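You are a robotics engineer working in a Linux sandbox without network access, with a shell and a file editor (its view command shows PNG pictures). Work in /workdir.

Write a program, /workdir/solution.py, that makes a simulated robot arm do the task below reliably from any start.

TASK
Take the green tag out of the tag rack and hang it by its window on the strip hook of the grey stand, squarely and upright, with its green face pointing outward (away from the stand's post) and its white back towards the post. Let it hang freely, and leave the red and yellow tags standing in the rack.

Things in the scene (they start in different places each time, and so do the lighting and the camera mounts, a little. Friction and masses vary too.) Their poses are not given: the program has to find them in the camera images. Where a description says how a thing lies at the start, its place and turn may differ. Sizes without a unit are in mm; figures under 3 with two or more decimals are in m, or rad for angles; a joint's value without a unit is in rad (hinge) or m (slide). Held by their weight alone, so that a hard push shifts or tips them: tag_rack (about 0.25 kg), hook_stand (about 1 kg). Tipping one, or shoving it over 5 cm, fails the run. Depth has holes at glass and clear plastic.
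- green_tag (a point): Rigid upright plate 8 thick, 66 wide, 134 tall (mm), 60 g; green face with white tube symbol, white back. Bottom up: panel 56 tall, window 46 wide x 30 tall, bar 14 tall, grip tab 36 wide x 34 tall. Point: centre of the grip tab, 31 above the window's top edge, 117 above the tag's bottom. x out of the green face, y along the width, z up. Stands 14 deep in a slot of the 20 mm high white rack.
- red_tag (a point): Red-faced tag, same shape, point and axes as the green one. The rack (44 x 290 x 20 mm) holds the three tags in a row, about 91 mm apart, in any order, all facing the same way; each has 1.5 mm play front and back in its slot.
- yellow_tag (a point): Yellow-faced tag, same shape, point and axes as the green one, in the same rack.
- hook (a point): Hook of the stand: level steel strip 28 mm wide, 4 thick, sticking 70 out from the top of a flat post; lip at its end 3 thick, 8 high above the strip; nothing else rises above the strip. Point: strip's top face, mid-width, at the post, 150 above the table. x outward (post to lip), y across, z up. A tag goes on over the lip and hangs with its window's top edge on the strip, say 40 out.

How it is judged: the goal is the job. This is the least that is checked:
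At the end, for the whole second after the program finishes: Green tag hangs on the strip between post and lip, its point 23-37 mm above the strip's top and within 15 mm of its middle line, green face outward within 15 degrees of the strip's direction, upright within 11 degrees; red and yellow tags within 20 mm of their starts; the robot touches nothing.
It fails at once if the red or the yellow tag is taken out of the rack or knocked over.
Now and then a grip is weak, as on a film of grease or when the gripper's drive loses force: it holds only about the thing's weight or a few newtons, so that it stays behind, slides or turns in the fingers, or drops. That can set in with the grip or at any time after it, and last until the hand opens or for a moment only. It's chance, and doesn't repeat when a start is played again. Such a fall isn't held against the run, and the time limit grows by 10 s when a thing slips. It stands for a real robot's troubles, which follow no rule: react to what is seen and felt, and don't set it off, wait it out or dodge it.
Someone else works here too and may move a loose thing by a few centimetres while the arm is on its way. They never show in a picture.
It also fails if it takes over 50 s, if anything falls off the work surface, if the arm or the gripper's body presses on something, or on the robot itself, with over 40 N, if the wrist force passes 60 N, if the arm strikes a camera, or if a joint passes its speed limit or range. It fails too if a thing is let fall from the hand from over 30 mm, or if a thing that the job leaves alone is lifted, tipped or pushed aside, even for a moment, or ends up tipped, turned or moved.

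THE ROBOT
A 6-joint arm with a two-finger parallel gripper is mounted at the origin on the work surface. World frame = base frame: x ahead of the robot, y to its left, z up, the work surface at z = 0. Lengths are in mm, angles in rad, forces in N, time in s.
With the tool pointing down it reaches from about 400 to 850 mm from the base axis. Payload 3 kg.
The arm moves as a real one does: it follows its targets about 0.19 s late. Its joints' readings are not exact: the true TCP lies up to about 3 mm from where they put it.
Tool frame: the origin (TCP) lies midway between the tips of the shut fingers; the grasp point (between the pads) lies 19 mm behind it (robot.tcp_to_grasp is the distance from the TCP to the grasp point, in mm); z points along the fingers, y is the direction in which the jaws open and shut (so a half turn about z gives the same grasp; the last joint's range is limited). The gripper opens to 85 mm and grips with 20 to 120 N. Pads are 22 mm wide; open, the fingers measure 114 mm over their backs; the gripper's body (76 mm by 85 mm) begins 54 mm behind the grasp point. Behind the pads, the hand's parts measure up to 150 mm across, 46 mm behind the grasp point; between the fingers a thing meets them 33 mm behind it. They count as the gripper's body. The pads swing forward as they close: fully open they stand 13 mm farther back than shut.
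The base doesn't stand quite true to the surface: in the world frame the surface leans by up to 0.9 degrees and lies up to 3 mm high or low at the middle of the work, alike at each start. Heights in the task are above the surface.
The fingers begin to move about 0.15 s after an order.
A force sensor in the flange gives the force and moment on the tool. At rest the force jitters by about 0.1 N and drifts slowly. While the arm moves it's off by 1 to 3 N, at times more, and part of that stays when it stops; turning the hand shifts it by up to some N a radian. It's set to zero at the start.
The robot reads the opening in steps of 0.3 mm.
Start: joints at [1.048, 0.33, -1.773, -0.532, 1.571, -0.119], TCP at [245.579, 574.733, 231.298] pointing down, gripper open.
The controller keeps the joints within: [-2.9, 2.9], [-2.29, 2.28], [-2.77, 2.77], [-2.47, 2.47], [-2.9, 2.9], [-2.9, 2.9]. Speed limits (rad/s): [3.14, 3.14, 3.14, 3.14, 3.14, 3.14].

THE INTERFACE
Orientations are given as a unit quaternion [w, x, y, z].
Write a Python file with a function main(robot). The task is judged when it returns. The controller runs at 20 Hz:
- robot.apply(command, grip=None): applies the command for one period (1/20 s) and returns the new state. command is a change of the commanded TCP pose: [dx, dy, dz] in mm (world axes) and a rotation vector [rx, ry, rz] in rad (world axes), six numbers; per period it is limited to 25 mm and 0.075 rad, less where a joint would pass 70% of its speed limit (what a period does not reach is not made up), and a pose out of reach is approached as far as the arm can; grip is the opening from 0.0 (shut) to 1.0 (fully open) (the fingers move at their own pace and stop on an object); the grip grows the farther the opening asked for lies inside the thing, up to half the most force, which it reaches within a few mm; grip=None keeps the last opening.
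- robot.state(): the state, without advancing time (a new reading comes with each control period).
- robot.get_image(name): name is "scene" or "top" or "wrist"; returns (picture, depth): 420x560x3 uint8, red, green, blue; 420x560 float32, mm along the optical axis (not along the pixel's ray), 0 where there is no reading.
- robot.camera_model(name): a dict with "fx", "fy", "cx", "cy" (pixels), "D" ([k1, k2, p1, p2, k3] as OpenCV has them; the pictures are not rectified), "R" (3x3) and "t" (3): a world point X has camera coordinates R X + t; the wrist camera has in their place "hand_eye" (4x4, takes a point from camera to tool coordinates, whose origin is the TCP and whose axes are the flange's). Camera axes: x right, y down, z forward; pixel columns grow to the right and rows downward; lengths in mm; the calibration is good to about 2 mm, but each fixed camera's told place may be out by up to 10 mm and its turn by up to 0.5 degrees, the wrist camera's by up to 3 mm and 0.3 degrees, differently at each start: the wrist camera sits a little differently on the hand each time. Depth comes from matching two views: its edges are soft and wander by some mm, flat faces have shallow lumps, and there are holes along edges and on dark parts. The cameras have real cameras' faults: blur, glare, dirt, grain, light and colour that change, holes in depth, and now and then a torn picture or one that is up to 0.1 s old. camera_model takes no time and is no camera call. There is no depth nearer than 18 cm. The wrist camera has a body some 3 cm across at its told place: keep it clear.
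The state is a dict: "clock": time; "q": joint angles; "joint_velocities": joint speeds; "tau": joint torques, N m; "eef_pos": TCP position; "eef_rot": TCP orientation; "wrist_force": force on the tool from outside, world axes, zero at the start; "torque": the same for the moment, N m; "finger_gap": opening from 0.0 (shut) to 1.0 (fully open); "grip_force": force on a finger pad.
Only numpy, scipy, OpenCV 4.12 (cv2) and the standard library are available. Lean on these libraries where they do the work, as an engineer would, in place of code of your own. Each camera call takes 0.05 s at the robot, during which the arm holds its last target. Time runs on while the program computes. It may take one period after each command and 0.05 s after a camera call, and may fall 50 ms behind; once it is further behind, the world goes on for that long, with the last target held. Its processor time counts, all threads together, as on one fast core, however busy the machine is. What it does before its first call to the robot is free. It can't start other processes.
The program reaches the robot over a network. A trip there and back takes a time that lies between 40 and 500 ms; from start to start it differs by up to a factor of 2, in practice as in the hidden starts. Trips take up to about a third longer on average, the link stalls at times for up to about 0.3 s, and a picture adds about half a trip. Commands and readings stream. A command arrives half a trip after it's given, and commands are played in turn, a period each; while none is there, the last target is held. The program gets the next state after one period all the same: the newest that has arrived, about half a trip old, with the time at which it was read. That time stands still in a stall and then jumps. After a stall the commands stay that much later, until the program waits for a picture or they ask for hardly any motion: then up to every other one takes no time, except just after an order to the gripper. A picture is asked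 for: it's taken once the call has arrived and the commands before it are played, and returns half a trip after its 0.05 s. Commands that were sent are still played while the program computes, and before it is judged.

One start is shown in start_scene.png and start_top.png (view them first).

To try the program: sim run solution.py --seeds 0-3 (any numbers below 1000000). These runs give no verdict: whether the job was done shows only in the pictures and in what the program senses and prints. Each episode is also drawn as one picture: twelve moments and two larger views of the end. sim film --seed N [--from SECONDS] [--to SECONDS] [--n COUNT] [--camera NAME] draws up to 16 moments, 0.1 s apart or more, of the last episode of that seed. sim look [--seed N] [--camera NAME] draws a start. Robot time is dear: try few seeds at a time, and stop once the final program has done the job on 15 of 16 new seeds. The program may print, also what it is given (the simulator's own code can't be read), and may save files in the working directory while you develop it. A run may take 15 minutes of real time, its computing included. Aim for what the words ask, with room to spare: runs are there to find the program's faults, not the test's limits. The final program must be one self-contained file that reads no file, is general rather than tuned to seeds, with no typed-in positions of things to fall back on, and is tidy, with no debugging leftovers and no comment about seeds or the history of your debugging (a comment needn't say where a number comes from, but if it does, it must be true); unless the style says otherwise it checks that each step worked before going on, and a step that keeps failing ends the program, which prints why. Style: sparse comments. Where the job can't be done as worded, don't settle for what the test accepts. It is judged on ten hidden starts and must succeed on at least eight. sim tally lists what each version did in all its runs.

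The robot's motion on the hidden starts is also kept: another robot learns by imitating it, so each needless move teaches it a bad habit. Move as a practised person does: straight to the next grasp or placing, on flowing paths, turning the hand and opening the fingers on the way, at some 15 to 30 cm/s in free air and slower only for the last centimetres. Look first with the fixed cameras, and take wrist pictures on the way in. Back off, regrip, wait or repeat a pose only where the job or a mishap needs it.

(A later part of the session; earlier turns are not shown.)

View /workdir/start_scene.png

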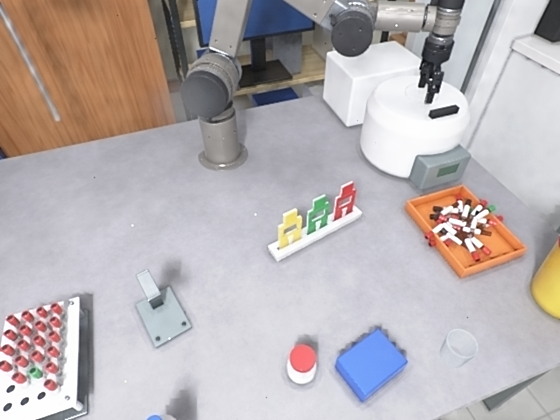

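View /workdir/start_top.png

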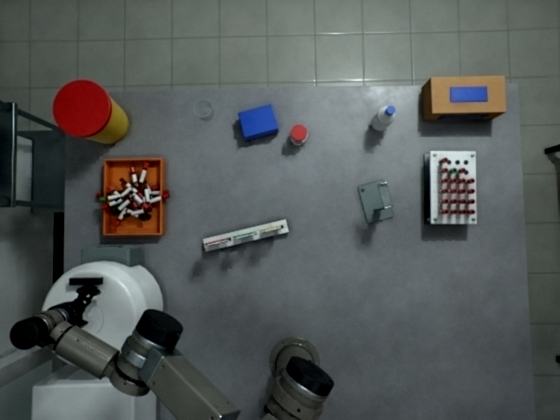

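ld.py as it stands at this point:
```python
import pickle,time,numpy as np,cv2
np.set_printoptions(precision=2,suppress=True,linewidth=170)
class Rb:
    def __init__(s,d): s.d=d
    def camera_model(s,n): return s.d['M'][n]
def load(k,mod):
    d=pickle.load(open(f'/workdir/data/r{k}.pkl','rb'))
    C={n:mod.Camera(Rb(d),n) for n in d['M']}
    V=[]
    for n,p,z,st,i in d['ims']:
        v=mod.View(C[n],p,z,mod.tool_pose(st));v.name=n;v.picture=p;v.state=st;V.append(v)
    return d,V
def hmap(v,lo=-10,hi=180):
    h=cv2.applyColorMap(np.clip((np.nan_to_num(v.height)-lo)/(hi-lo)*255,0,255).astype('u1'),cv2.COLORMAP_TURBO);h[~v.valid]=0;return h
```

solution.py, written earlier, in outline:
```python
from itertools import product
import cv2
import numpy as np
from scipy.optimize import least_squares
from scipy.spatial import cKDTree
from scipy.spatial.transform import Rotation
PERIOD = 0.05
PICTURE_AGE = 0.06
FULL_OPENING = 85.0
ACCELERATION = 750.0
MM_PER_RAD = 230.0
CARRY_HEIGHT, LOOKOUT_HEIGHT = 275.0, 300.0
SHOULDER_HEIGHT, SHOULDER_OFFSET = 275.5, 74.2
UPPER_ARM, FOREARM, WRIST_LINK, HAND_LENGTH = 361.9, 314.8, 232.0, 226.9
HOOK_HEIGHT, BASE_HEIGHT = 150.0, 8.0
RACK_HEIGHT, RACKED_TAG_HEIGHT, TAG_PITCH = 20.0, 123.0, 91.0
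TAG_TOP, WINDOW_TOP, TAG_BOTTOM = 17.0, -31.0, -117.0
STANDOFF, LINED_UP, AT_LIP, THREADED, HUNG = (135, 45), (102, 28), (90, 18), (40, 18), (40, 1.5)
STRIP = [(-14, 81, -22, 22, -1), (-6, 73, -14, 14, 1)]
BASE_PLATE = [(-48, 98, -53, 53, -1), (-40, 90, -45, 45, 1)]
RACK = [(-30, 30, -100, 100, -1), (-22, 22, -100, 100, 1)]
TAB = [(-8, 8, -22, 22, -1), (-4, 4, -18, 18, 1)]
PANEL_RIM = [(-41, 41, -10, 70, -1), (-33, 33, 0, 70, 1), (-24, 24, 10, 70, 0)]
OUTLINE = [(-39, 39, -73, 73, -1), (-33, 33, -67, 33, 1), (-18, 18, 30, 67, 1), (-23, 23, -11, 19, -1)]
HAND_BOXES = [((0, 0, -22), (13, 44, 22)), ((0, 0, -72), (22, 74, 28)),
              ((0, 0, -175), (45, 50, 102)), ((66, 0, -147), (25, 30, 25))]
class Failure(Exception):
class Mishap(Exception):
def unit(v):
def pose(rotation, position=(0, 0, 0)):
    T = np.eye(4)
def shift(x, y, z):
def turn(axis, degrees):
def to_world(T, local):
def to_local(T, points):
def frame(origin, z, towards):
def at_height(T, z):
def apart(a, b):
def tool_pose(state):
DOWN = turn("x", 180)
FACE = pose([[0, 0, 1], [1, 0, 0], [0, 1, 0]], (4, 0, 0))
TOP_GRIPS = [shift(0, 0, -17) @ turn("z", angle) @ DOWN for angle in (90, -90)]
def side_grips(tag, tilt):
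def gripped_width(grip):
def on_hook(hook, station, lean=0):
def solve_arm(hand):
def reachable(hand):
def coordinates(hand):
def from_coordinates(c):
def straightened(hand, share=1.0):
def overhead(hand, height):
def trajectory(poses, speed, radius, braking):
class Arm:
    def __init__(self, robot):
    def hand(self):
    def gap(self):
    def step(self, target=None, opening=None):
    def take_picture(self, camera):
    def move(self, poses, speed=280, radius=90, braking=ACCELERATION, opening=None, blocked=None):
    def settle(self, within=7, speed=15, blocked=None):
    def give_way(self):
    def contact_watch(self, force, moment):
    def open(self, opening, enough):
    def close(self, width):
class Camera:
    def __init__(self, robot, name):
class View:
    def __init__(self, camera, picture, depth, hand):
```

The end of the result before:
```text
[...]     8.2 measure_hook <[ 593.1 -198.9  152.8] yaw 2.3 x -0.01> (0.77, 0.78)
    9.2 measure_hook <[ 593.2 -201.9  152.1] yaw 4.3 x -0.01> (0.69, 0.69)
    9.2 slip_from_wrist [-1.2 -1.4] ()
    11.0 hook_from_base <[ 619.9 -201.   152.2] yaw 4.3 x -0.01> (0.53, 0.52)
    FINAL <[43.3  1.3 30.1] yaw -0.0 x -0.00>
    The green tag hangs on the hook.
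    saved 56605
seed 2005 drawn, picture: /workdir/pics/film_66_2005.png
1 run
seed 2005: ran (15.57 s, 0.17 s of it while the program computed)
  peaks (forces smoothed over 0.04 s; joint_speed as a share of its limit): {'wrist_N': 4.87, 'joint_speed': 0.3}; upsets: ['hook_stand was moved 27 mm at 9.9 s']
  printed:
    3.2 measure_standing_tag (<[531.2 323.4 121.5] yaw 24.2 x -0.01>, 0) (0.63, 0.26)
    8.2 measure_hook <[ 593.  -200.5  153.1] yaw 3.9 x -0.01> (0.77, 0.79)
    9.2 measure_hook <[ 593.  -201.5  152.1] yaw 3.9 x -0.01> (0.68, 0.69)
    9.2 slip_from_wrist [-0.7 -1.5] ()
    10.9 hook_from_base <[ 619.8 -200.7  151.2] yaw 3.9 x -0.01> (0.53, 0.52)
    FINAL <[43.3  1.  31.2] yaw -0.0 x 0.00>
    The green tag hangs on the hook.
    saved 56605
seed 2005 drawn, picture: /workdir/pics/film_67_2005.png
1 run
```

```bash
cd /workdir; sim run solution.py --seeds 3000-3015 | grep -v -E "drawn|printed" | sed 's/(forces smoothed.*limit)//'; python3 -c "
import cv2,numpy as np,glob
I=[cv2.imread(glob.glob(f'pics/film_*_{s}.png')[0])[675:] for s in range(3000,3016)]
for n,sl in (('m',slice(0,600)),('m2',slice(600,1200))):
    J=[cv2.putText(cv2.resize(i[:,sl],(480,360)),str(3000+k),(400,20),0,.6,(0,255,255),2) for k,i in enumerate(I)]
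    cv2.imwrite(n+'.png',np.vstack([np.hstack(J[i:i+4]) for i in range(0,16,4)]))"
```

View /workdir/m.png

View /workdir/m2.png

```text
seed 3000: ran (13.87 s, 0.24 s of it while the program computed)
  peaks : {'wrist_N': 3.72, 'joint_speed': 0.34}; upsets: ['hook_stand was moved 17 mm at 5.0 s']
    The green tag hangs on the hook.
seed 3001: ran (14.36 s, 0.23 s of it while the program computed)
  peaks : {'wrist_N': 4.91, 'joint_speed': 0.28}
    The green tag hangs on the hook.
seed 3002: ran (14.5 s, 0.21 s of it while the program computed)
  peaks : {'wrist_N': 3.43, 'joint_speed': 0.34}
    The green tag hangs on the hook.
seed 3003: ran (13.3 s, 0.24 s of it while the program computed)
  peaks : {'wrist_N': 2.92, 'joint_speed': 0.24}
    The green tag hangs on the hook.
seed 3004: ran (13.62 s, 0.17 s of it while the program computed)
  peaks : {'wrist_N': 5.81, 'joint_speed': 0.28}
    The green tag hangs on the hook.
seed 3005: ran (15.96 s, 0.31 s of it while the program computed)
  peaks : {'wrist_N': 3.09, 'joint_speed': 0.26}; upsets: ['hook_stand was moved 35 mm at 9.4 s']
    Recovering: the tag did not go over the lip.
    The green tag hangs on the hook.
seed 3006: ran (14.77 s, 0.26 s of it while the program computed)
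  peaks : {'wrist_N': 3.34, 'joint_speed': 0.33}; upsets: ['hook_stand was moved 27 mm at 9.3 s']
    The green tag hangs on the hook.
seed 3007: ran (15.65 s, 0.3 s of it while the program computed)
  peaks : {'wrist_N': 4.47, 'joint_speed': 0.28}; upsets: ['hook_stand was moved 22 mm at 10.0 s']
    The green tag hangs on the hook.
seed 3008: ran (14.92 s, 0.19 s of it while the program computed)
  peaks : {'wrist_N': 3.98, 'joint_speed': 0.22}; upsets: ['hook_stand was moved 26 mm at 9.2 s']
    The green tag hangs on the hook.
seed 3009: ran (14.36 s, 0.23 s of it while the program computed)
  peaks : {'wrist_N': 2.52, 'joint_speed': 0.24}; upsets: ['hook_stand was moved 21 mm at 8.2 s']
    The green tag hangs on the hook.
seed 3010: ran (13.67 s, 0.17 s of it while the program computed)
  peaks : {'wrist_N': 2.94, 'joint_speed': 0.34}; upsets: ['hook_stand was moved 18 mm at 8.0 s']
    The green tag hangs on the hook.
seed 3011: ran (13.53 s, 0.18 s of it while the program computed)
  peaks : {'wrist_N': 2.51, 'joint_speed': 0.26}; upsets: ['hook_stand was moved 27 mm at 7.7 s']
    The green tag hangs on the hook.
seed 3012: ran (14.19 s, 0.23 s of it while the program computed)
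  peaks : {'wrist_N': 2.93, 'joint_speed': 0.3}
    The green tag hangs on the hook.
seed 3013: ran (14.47 s, 0.17 s of it while the program computed)
  peaks : {'wrist_N': 2.37, 'joint_speed': 0.32}
    The green tag hangs on the hook.
seed 3014: ran (13.72 s, 0.18 s of it while the program computed)
  peaks : {'wrist_N': 3.2, 'joint_speed': 0.38}; upsets: ['hook_stand was moved 22 mm at 7.8 s']
    The green tag hangs on the hook.
seed 3015: ran (13.38 s, 0.17 s of it while the program computed)
  peaks : {'wrist_N': 4.31, 'joint_speed': 0.38}; upsets: ['hook_stand was moved 17 mm at 4.4 s']
    The green tag hangs on the hook.
16 run
```

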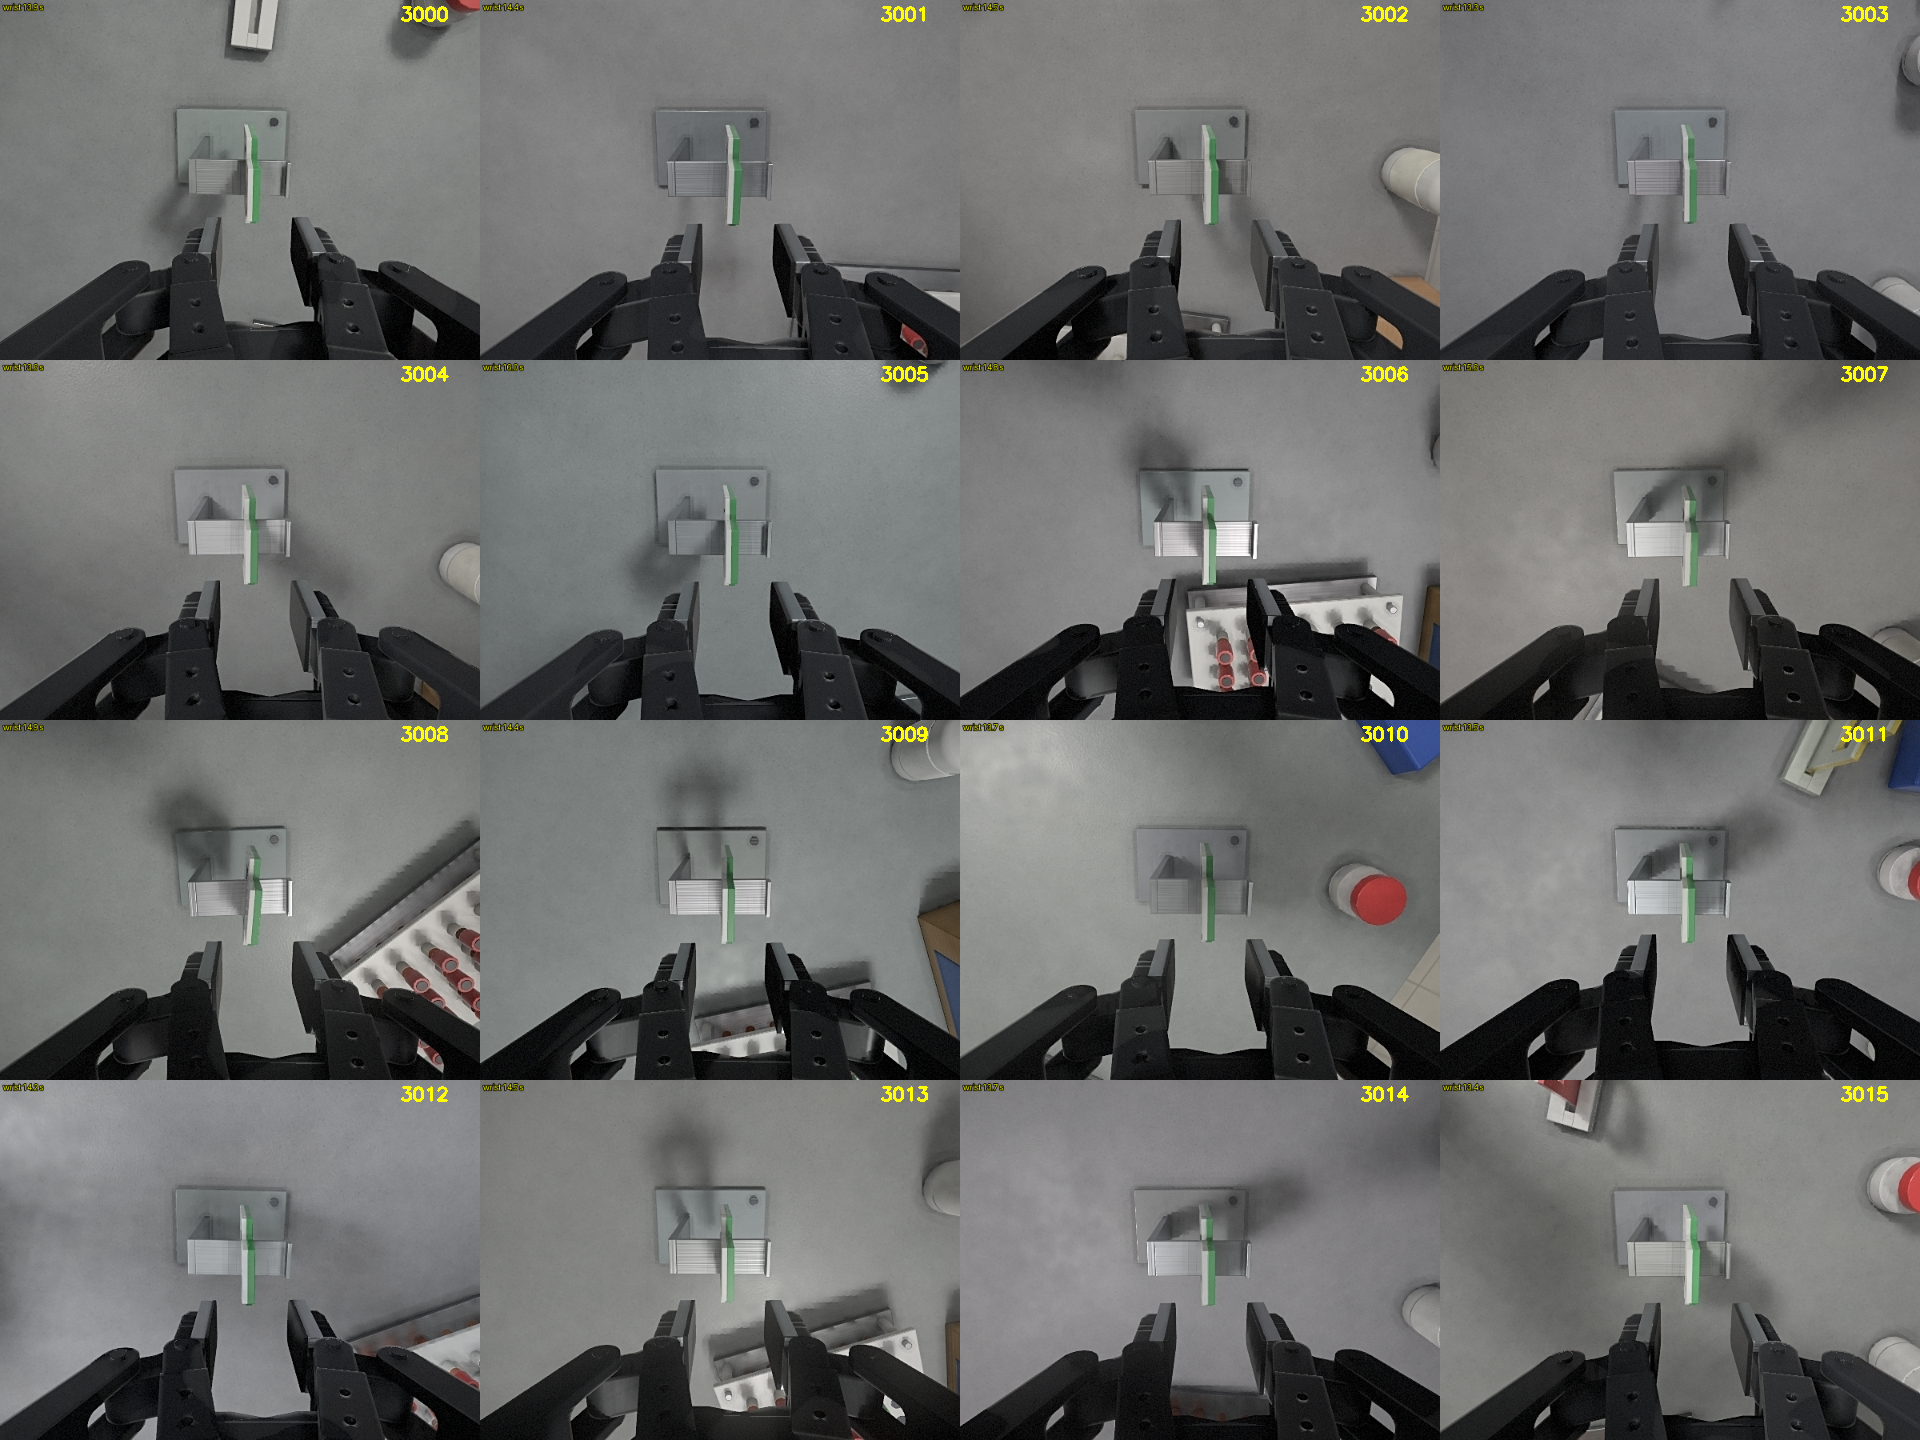

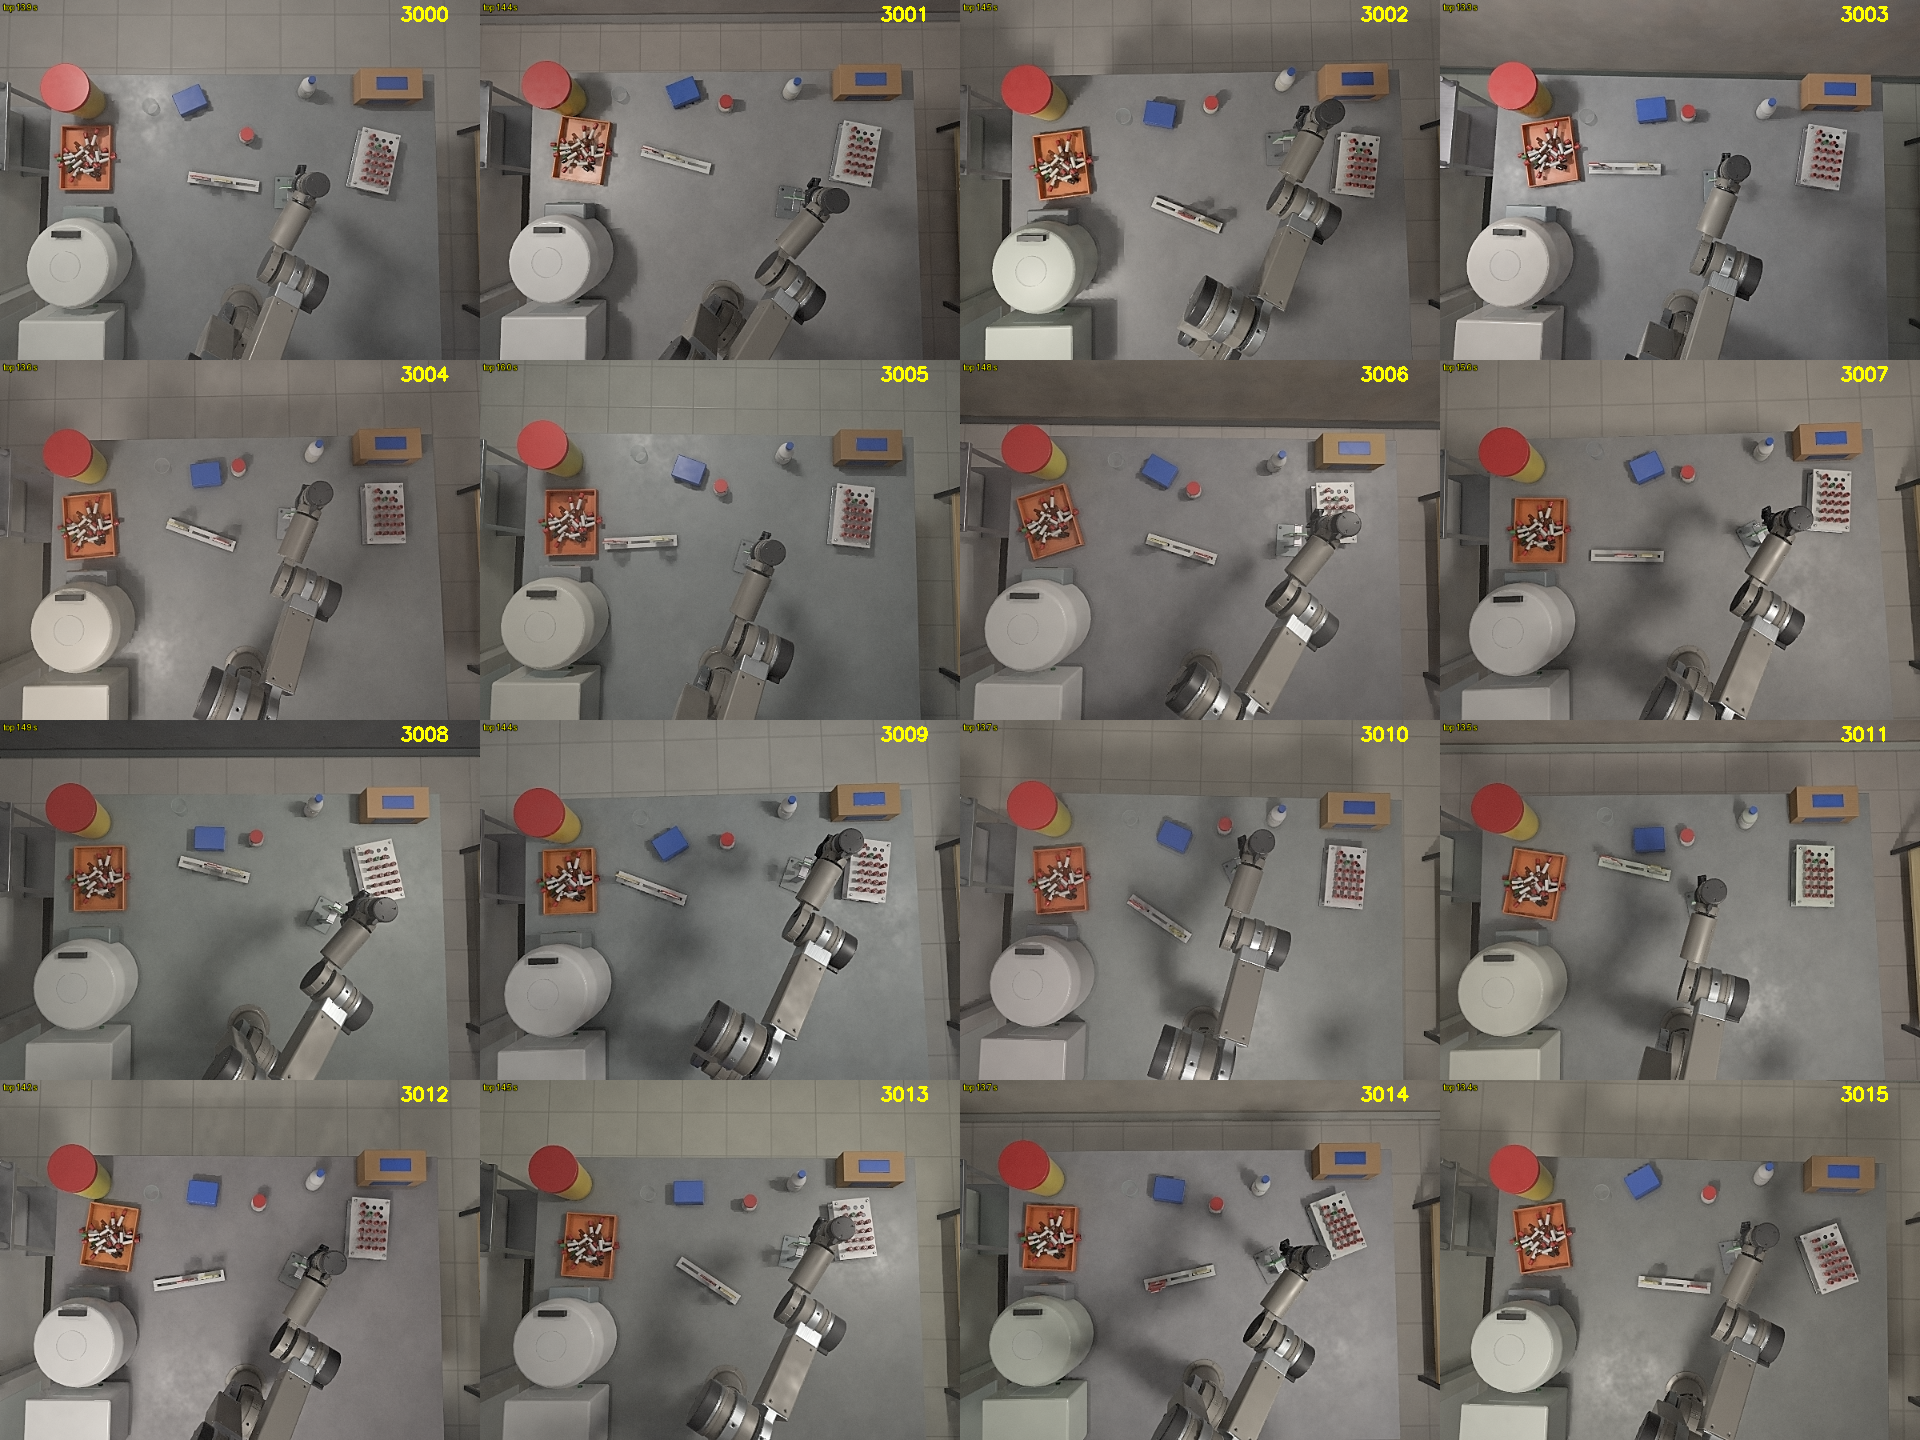

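```bash
cd /workdir; a=$(sim film --seed 3014 --from 4.2 --to 7.5 --n 12 --camera wrist | awk '{print $NF}'); cp $a m.png; python3 -c "
import cv2,numpy as np,glob
J=[]
for s in list(range(3000,3016))+[2000,2001,2002,2003,2004,2006,2007,2005]:
    i=cv2.imread(sorted(glob.glob(f'pics/film_*_{s}.png'))[0])[675:,600:]
    J.append(cv2.putText(cv2.resize(i[150:310,140:340],None,fx=2.4,fy=2.4,interpolation=cv2.INTER_CUBIC),str(s),(5,20),0,.6,(0,255,255),2))
cv2.imwrite('m2.png',np.vstack([np.hstack(J[i:i+4]) for i in range(0,16,4)]))"; sim tally | tail -8
```

View /workdir/m.png

View /workdir/m2.png

```text
version 18, solution.py: 8 runs, on seeds 2000-2007; peak wrist force 4 N, highest fall 2 mm, largest shift of a thing to be left alone 6 mm
version 19, run.py: 2 runs, on seeds 2005,2007; peak wrist force 61 N, highest fall 0 mm, largest shift of a thing to be left alone 1 mm
version 20, run.py: 2 runs, on seeds 25-26; peak wrist force 22 N, highest fall 1 mm, largest shift of a thing to be left alone 34 mm
version 21, run.py: 3 runs, on seeds 2005; peak wrist force 29 N, highest fall 6 mm, largest shift of a thing to be left alone 4 mm
version 22, run.py: 1 runs, on seeds 25; peak wrist force 11 N, highest fall 0 mm, largest shift of a thing to be left alone 34 mm
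version 23, run.py: 1 runs, on seeds 143; peak wrist force 9 N, highest fall 1 mm, largest shift of a thing to be left alone 2 mm
version 24, run.py: 2 runs, on seeds 2005; peak wrist force 5 N, highest fall 0 mm, largest shift of a thing to be left alone 1 mm
version 25, solution.py as it stands: 16 runs, on seeds 3000-3015; peak wrist force 6 N, highest fall 1 mm, largest shift of a thing to be left alone 34 mm
```

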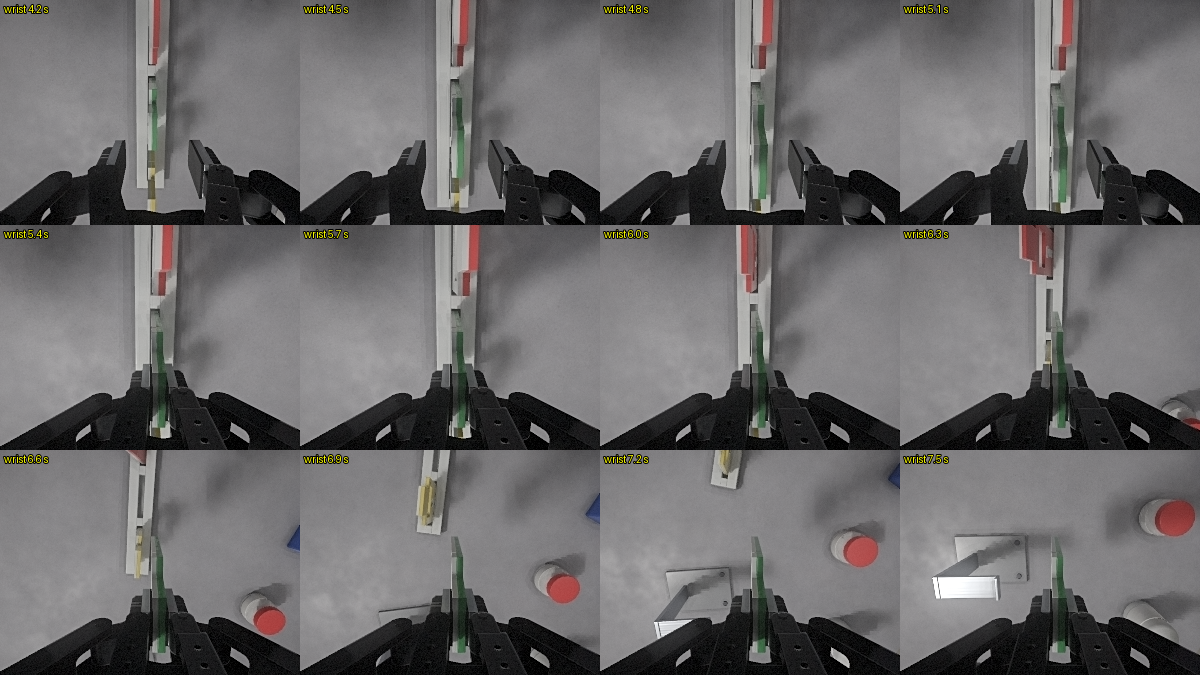

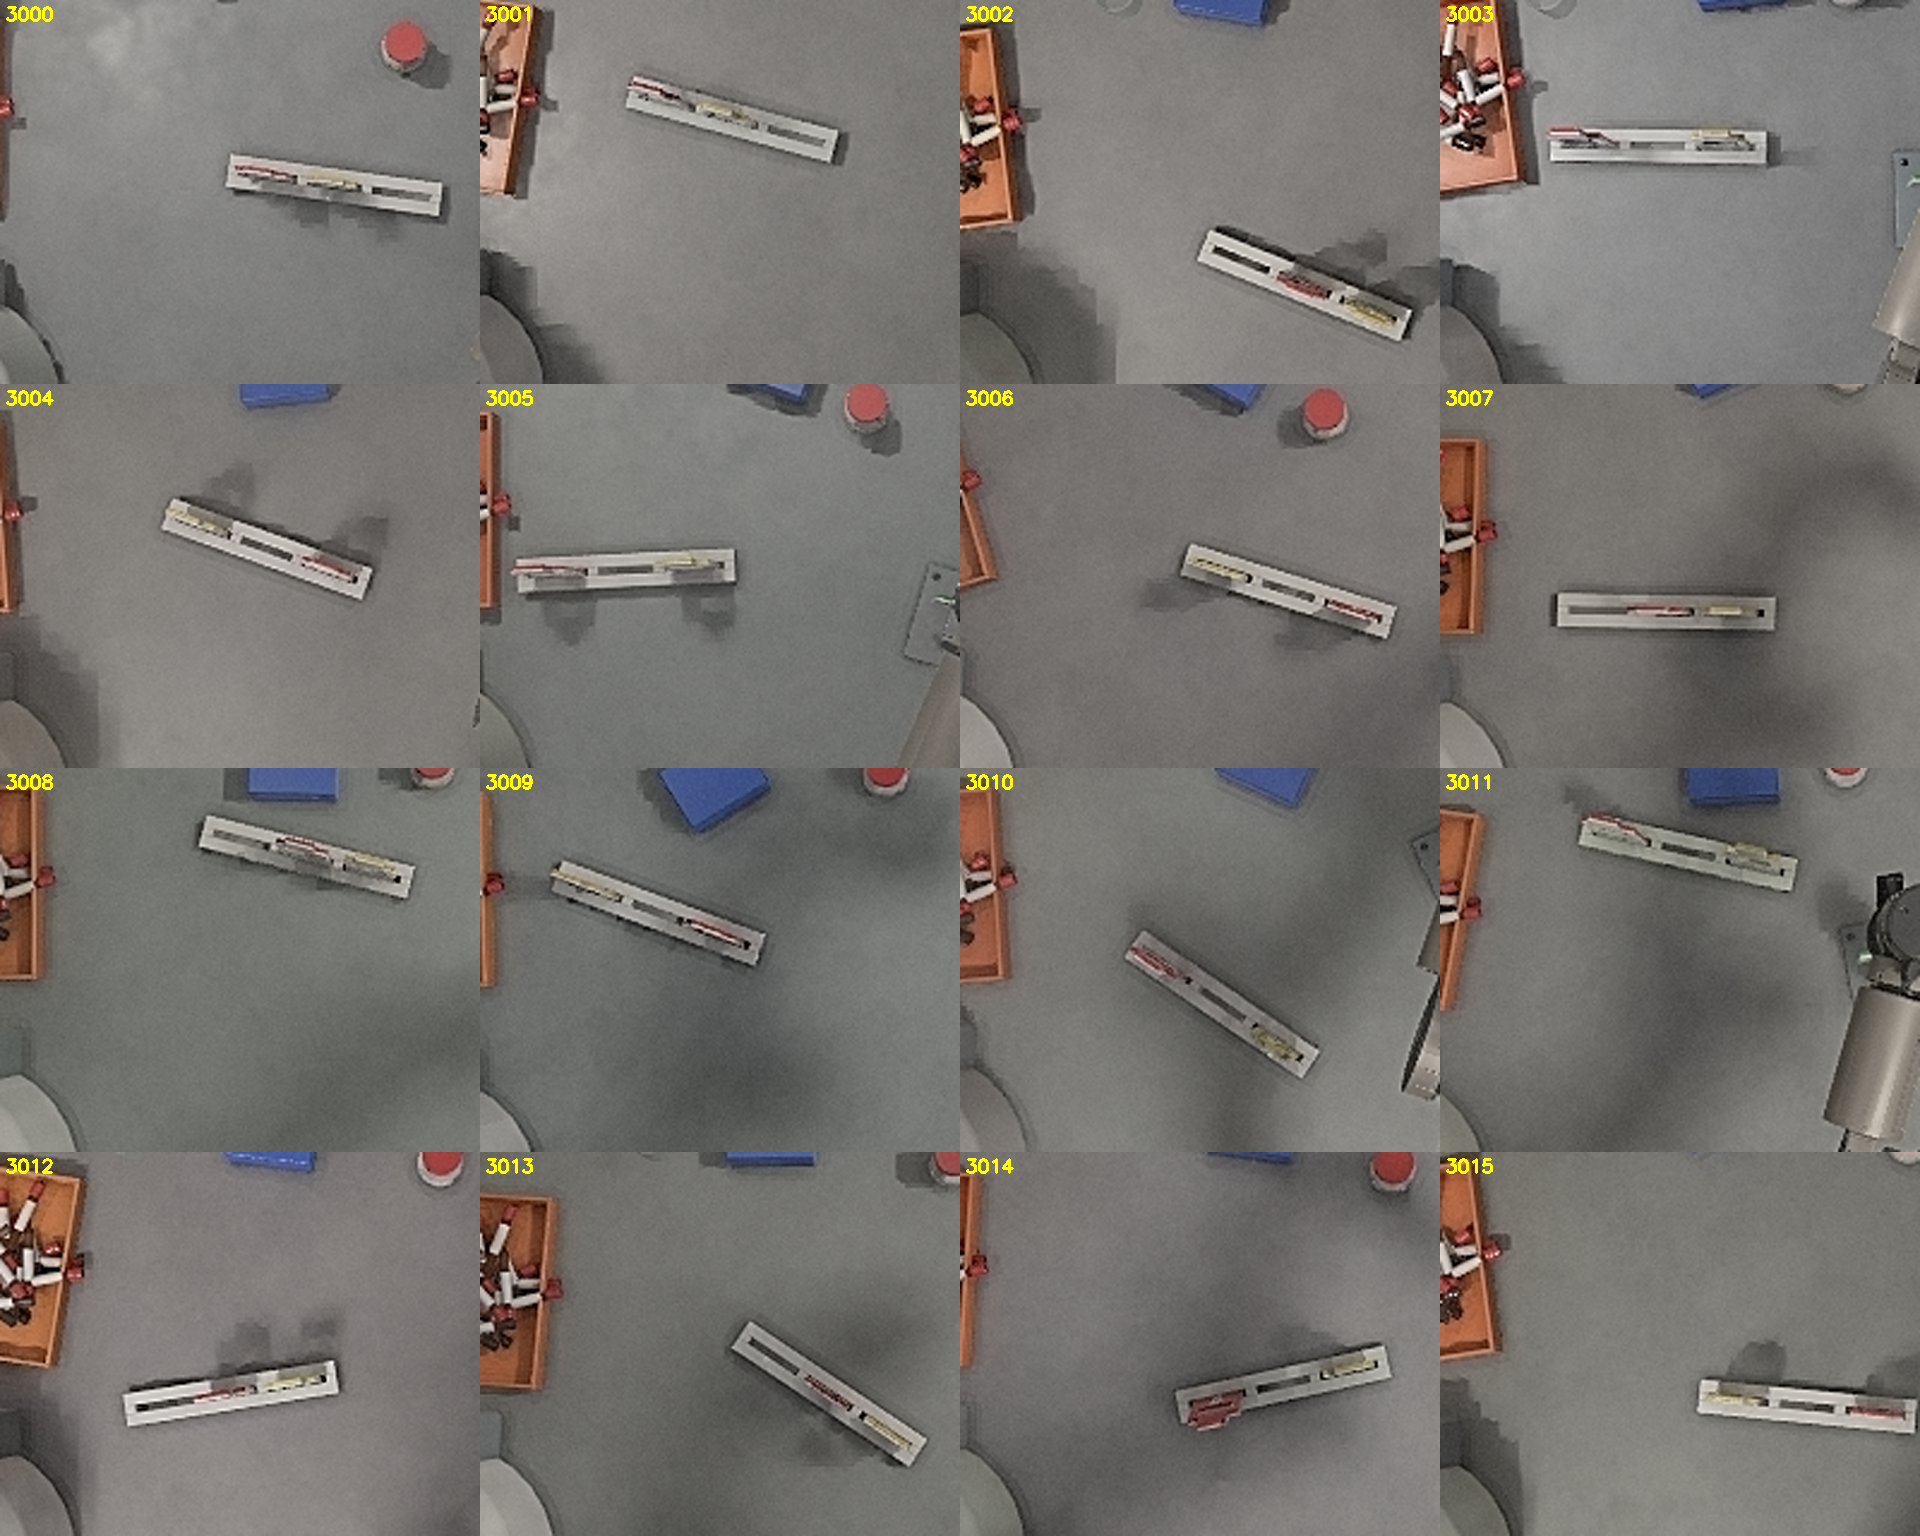

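```bash
cd /workdir; sim tally | cut -c1-200; cat > t8.py <<'E'
from ld import *;import solution as S,glob,sys
for f in ([f'data/r{k}.pkl' for k in sys.argv[1:]] or sorted(glob.glob('data/r*.pkl'))):
    d=pickle.load(open(f,'rb'));L=d['log'];I=[i for i,l in enumerate(L) if l[2]['grip_force']>30]
    if not I: continue
    i=I[0];H0=S.tool_pose(L[i][2]);b0=S.to_world(H0,(0,0,100))
    B=np.array([(S.to_world(S.tool_pose(l[2]),(0,0,100))-b0)@H0[:3,:3] for l in L[i:i+34]]);m=np.cumsum(B[:,2]<-16)==0
    Q=np.array([l[2]['q'] for l in L[i:i+34]])-L[i][2]['q']
    J=(S.solve_arm(S.shift(0,0,20)@H0)[0]-S.solve_arm(H0)[0])/20
    tq=np.array([np.linalg.norm(l[2]['torque']-L[i-3][2]['torque']) for l in L[i:i+34]])
    print(f[6:-4],'r',round(np.hypot(*H0[:2,3])),'bottom along/across',np.abs(B[m,:2]).max(0),'torque',tq[:2].max().round(2),tq[m].max().round(2),'J',J[1:4]*1e3)
    if f[6:-4] in ('24731','3911','19824') and not sys.argv[1:]:
        for k in range(3,13): print('     ',B[k],Q[k,1:4]*1e3,Q[k,1:4]/J[1:4])
E
python3 t8.py
```

```text
versions 1-13: 40 runs
version 14, run.py: 2 runs, on seeds 49-50; peak wrist force 44 N, highest fall 107 mm, largest shift of a thing to be left alone 16 mm
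version 15, run.py: 4 runs, on seeds 49-52; peak wrist force 37 N, highest fall 77 mm, largest shift of a thing to be left alone 4 mm
version 16, run.py: 1 runs, on seeds 24; peak wrist force 10 N, highest fall 0 mm, largest shift of a thing to be left alone 2 mm
version 17, run.py: 1 runs, on seeds 24; peak wrist force 8 N, highest fall 0 mm, largest shift of a thing to be left alone 2 mm
version 18, solution.py: 8 runs, on seeds 2000-2007; peak wrist force 4 N, highest fall 2 mm, largest shift of a thing to be left alone 6 mm
version 19, run.py: 2 runs, on seeds 2005,2007; peak wrist force 61 N, highest fall 0 mm, largest shift of a thing to be left alone 1 mm
version 20, run.py: 2 runs, on seeds 25-26; peak wrist force 22 N, highest fall 1 mm, largest shift of a thing to be left alone 34 mm
version 21, run.py: 3 runs, on seeds 2005; peak wrist force 29 N, highest fall 6 mm, largest shift of a thing to be left alone 4 mm
version 22, run.py: 1 runs, on seeds 25; peak wrist force 11 N, highest fall 0 mm, largest shift of a thing to be left alone 34 mm
version 23, run.py: 1 runs, on seeds 143; peak wrist force 9 N, highest fall 1 mm, largest shift of a thing to be left alone 2 mm
version 24, run.py: 2 runs, on seeds 2005; peak wrist force 5 N, highest fall 0 mm, largest shift of a thing to be left alone 1 mm
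version 25, solution.py as it stands: 16 runs, on seeds 3000-3015; peak wrist force 6 N, highest fall 1 mm, largest shift of a thing to be left alone 34 mm
1038 r 560 bottom along/across [0.25 4.74] torque 0.07 0.31 J [-2.66  0.73  3.39]
11372 r 522 bottom along/across [1.16 4.3 ] torque 0.37 0.37 J [-2.94  0.95  3.89]
13475 r 630 bottom along/across [0.63 1.57] torque 0.01 0.17 J [-2.2   0.62  2.82]
1706 r 695 bottom along/across [2.1  3.89] torque 0.23 0.26 J [-1.88  0.58  2.46]
18113 r 497 bottom along/across [1.46 4.85] torque 0.09 0.19 J [-3.31  0.85  4.17]
19824 r 605 bottom along/across [0.47 4.78] torque 0.11 0.38 J [-2.34  0.67  3.01]
      [ 0.01  0.06 -0.04] [ 0.02 -0.05 -0.3 ] [-0.01 -0.07 -0.1 ]
      [ 0.01  0.06 -0.04] [ 0.02 -0.05 -0.3 ] [-0.01 -0.08 -0.1 ]
      [ 0.01  0.06 -0.04] [ 0.02 -0.05 -0.3 ] [-0.01 -0.07 -0.1 ]
      [-0.03 -0.33 -0.28] [-1.24 -0.07  1.89] [ 0.53 -0.1   0.63]
      [-0.16 -1.43 -1.13] [-5.14 -0.08  8.34] [ 2.2  -0.12  2.77]
      [-0.38 -3.66 -4.67] [-17.35  -0.08  24.79] [ 7.42 -0.12  8.25]
      [ -0.47  -4.78 -11.29] [-34.71   2.77  46.57] [14.85  4.15 15.49]
      [ -0.42  -4.61 -19.47] [-53.1    8.6   69.87] [22.72 12.86 23.24]
      [ -0.36  -4.36 -29.32] [-74.54  16.69  98.39] [31.89 24.95 32.73]
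      [ -0.3   -4.12 -38.6 ] [-94.17  25.13 125.53] [40.29 37.57 41.76]
20150 r 465 bottom along/across [0.8  5.09] torque 0.03 0.23 J [-3.73  0.98  4.7 ]
20553 r 685 bottom along/across [2.18 4.01] torque 0.12 0.16 J [-1.92  0.59  2.5 ]
21268 r 656 bottom along/across [1.63 4.38] torque 0.05 0.19 J [-2.04  0.64  2.68]
2193 r 471 bottom along/across [3.6  3.69] torque 0.03 0.22 J [-3.68  0.91  4.59]
22567 r 555 bottom along/across [2.7  4.11] torque 0.08 0.12 J [-2.73  0.72  3.45]
24731 r 477 bottom along/across [0.42 5.04] torque 0.02 0.22 J [-3.56  0.92  4.48]
      [ 0.02 -0.02  0.01] [ 0.   -0.03 -0.  ] [-0.   -0.03 -0.  ]
      [ 0.01 -0.02  0.01] [ 0.   -0.03 -0.01] [-0.   -0.03 -0.  ]
      [ 0.   -0.16 -0.24] [-1.2  -0.02  1.38] [ 0.34 -0.03  0.31]
      [-0.13 -1.72 -1.2 ] [-8.4  -0.05 11.88] [ 2.36 -0.05  2.65]
      [-0.32 -3.98 -3.44] [-21.64  -0.04  29.26] [ 6.08 -0.04  6.53]
      [-0.42 -5.04 -7.87] [-39.91   2.87  52.09] [11.22  3.1  11.62]
      [ -0.42  -4.95 -14.61] [-63.42   9.33  81.57] [17.82 10.09 18.19]
      [ -0.4   -4.73 -23.08] [-91.86  18.5  118.53] [25.81 20.   26.44]
      [ -0.01  -4.43 -33.18] [-124.4    30.54  162.26] [34.95 33.01 36.19]
      [  0.05  -3.97 -46.59] [-165.33   48.07  219.46] [46.46 51.97 48.94]
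31524 r 467 bottom along/across [1.99 5.12] torque 0.08 0.26 J [-3.5   1.12  4.62]
33113 r 562 bottom along/across [3.92 2.95] torque 0.05 0.25 J [-2.68  0.69  3.37]
34026 r 462 bottom along/across [1.72 0.88] torque 0.24 1.02 J [-2.45  1.3   3.75]
3911 r 673 bottom along/across [3.35 3.14] torque 0.08 0.15 J [-1.96  0.63  2.58]
      [ 0.   -0.01  0.01] [ 0.02 -0.    0.  ] [-0.01 -0.01  0.  ]
      [ 0.   -0.01  0.01] [ 0.02 -0.   -0.  ] [-0.01 -0.01 -0.  ]
      [ 0.   -0.01  0.02] [ 0.02 -0.    0.  ] [-0.01 -0.    0.  ]
      [-0.79 -0.74 -0.47] [-2.56 -0.05  5.26] [ 1.31 -0.08  2.04]
      [-1.9  -1.78 -2.24] [-8.4  -0.05 14.56] [ 4.29 -0.07  5.63]
      [-3.25 -3.05 -7.26] [-21.25   0.63  31.34] [10.86  1.   12.13]
      [ -3.35  -3.14 -11.89] [-30.47   3.21  43.09] [15.57  5.12 16.68]
      [ -3.    -2.85 -23.7 ] [-52.24  11.46  71.43] [26.7  18.26 27.64]
      [ -2.81  -2.69 -32.36] [-67.85  18.42  93.14] [34.68 29.36 36.04]
      [ -2.59  -2.51 -43.88] [-87.99  28.64 122.42] [44.97 45.65 47.38]
42876 r 612 bottom along/across [2.21 4.01] torque 0.09 0.54 J [-2.3   0.65  2.95]
48447 r 547 bottom along/across [1.81 4.37] torque 0.08 0.14 J [-2.83  0.71  3.53]
50855 r 523 bottom along/across [2.56 4.26] torque 0.05 0.13 J [-3.03  0.77  3.8 ]
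56605 r 622 bottom along/across [0.02 4.58] torque 0.07 0.21 J [-2.24  0.64  2.89]
9231 r 651 bottom along/across [2.11 4.39] torque 0.11 0.2 J [-2.09  0.6   2.69]
```

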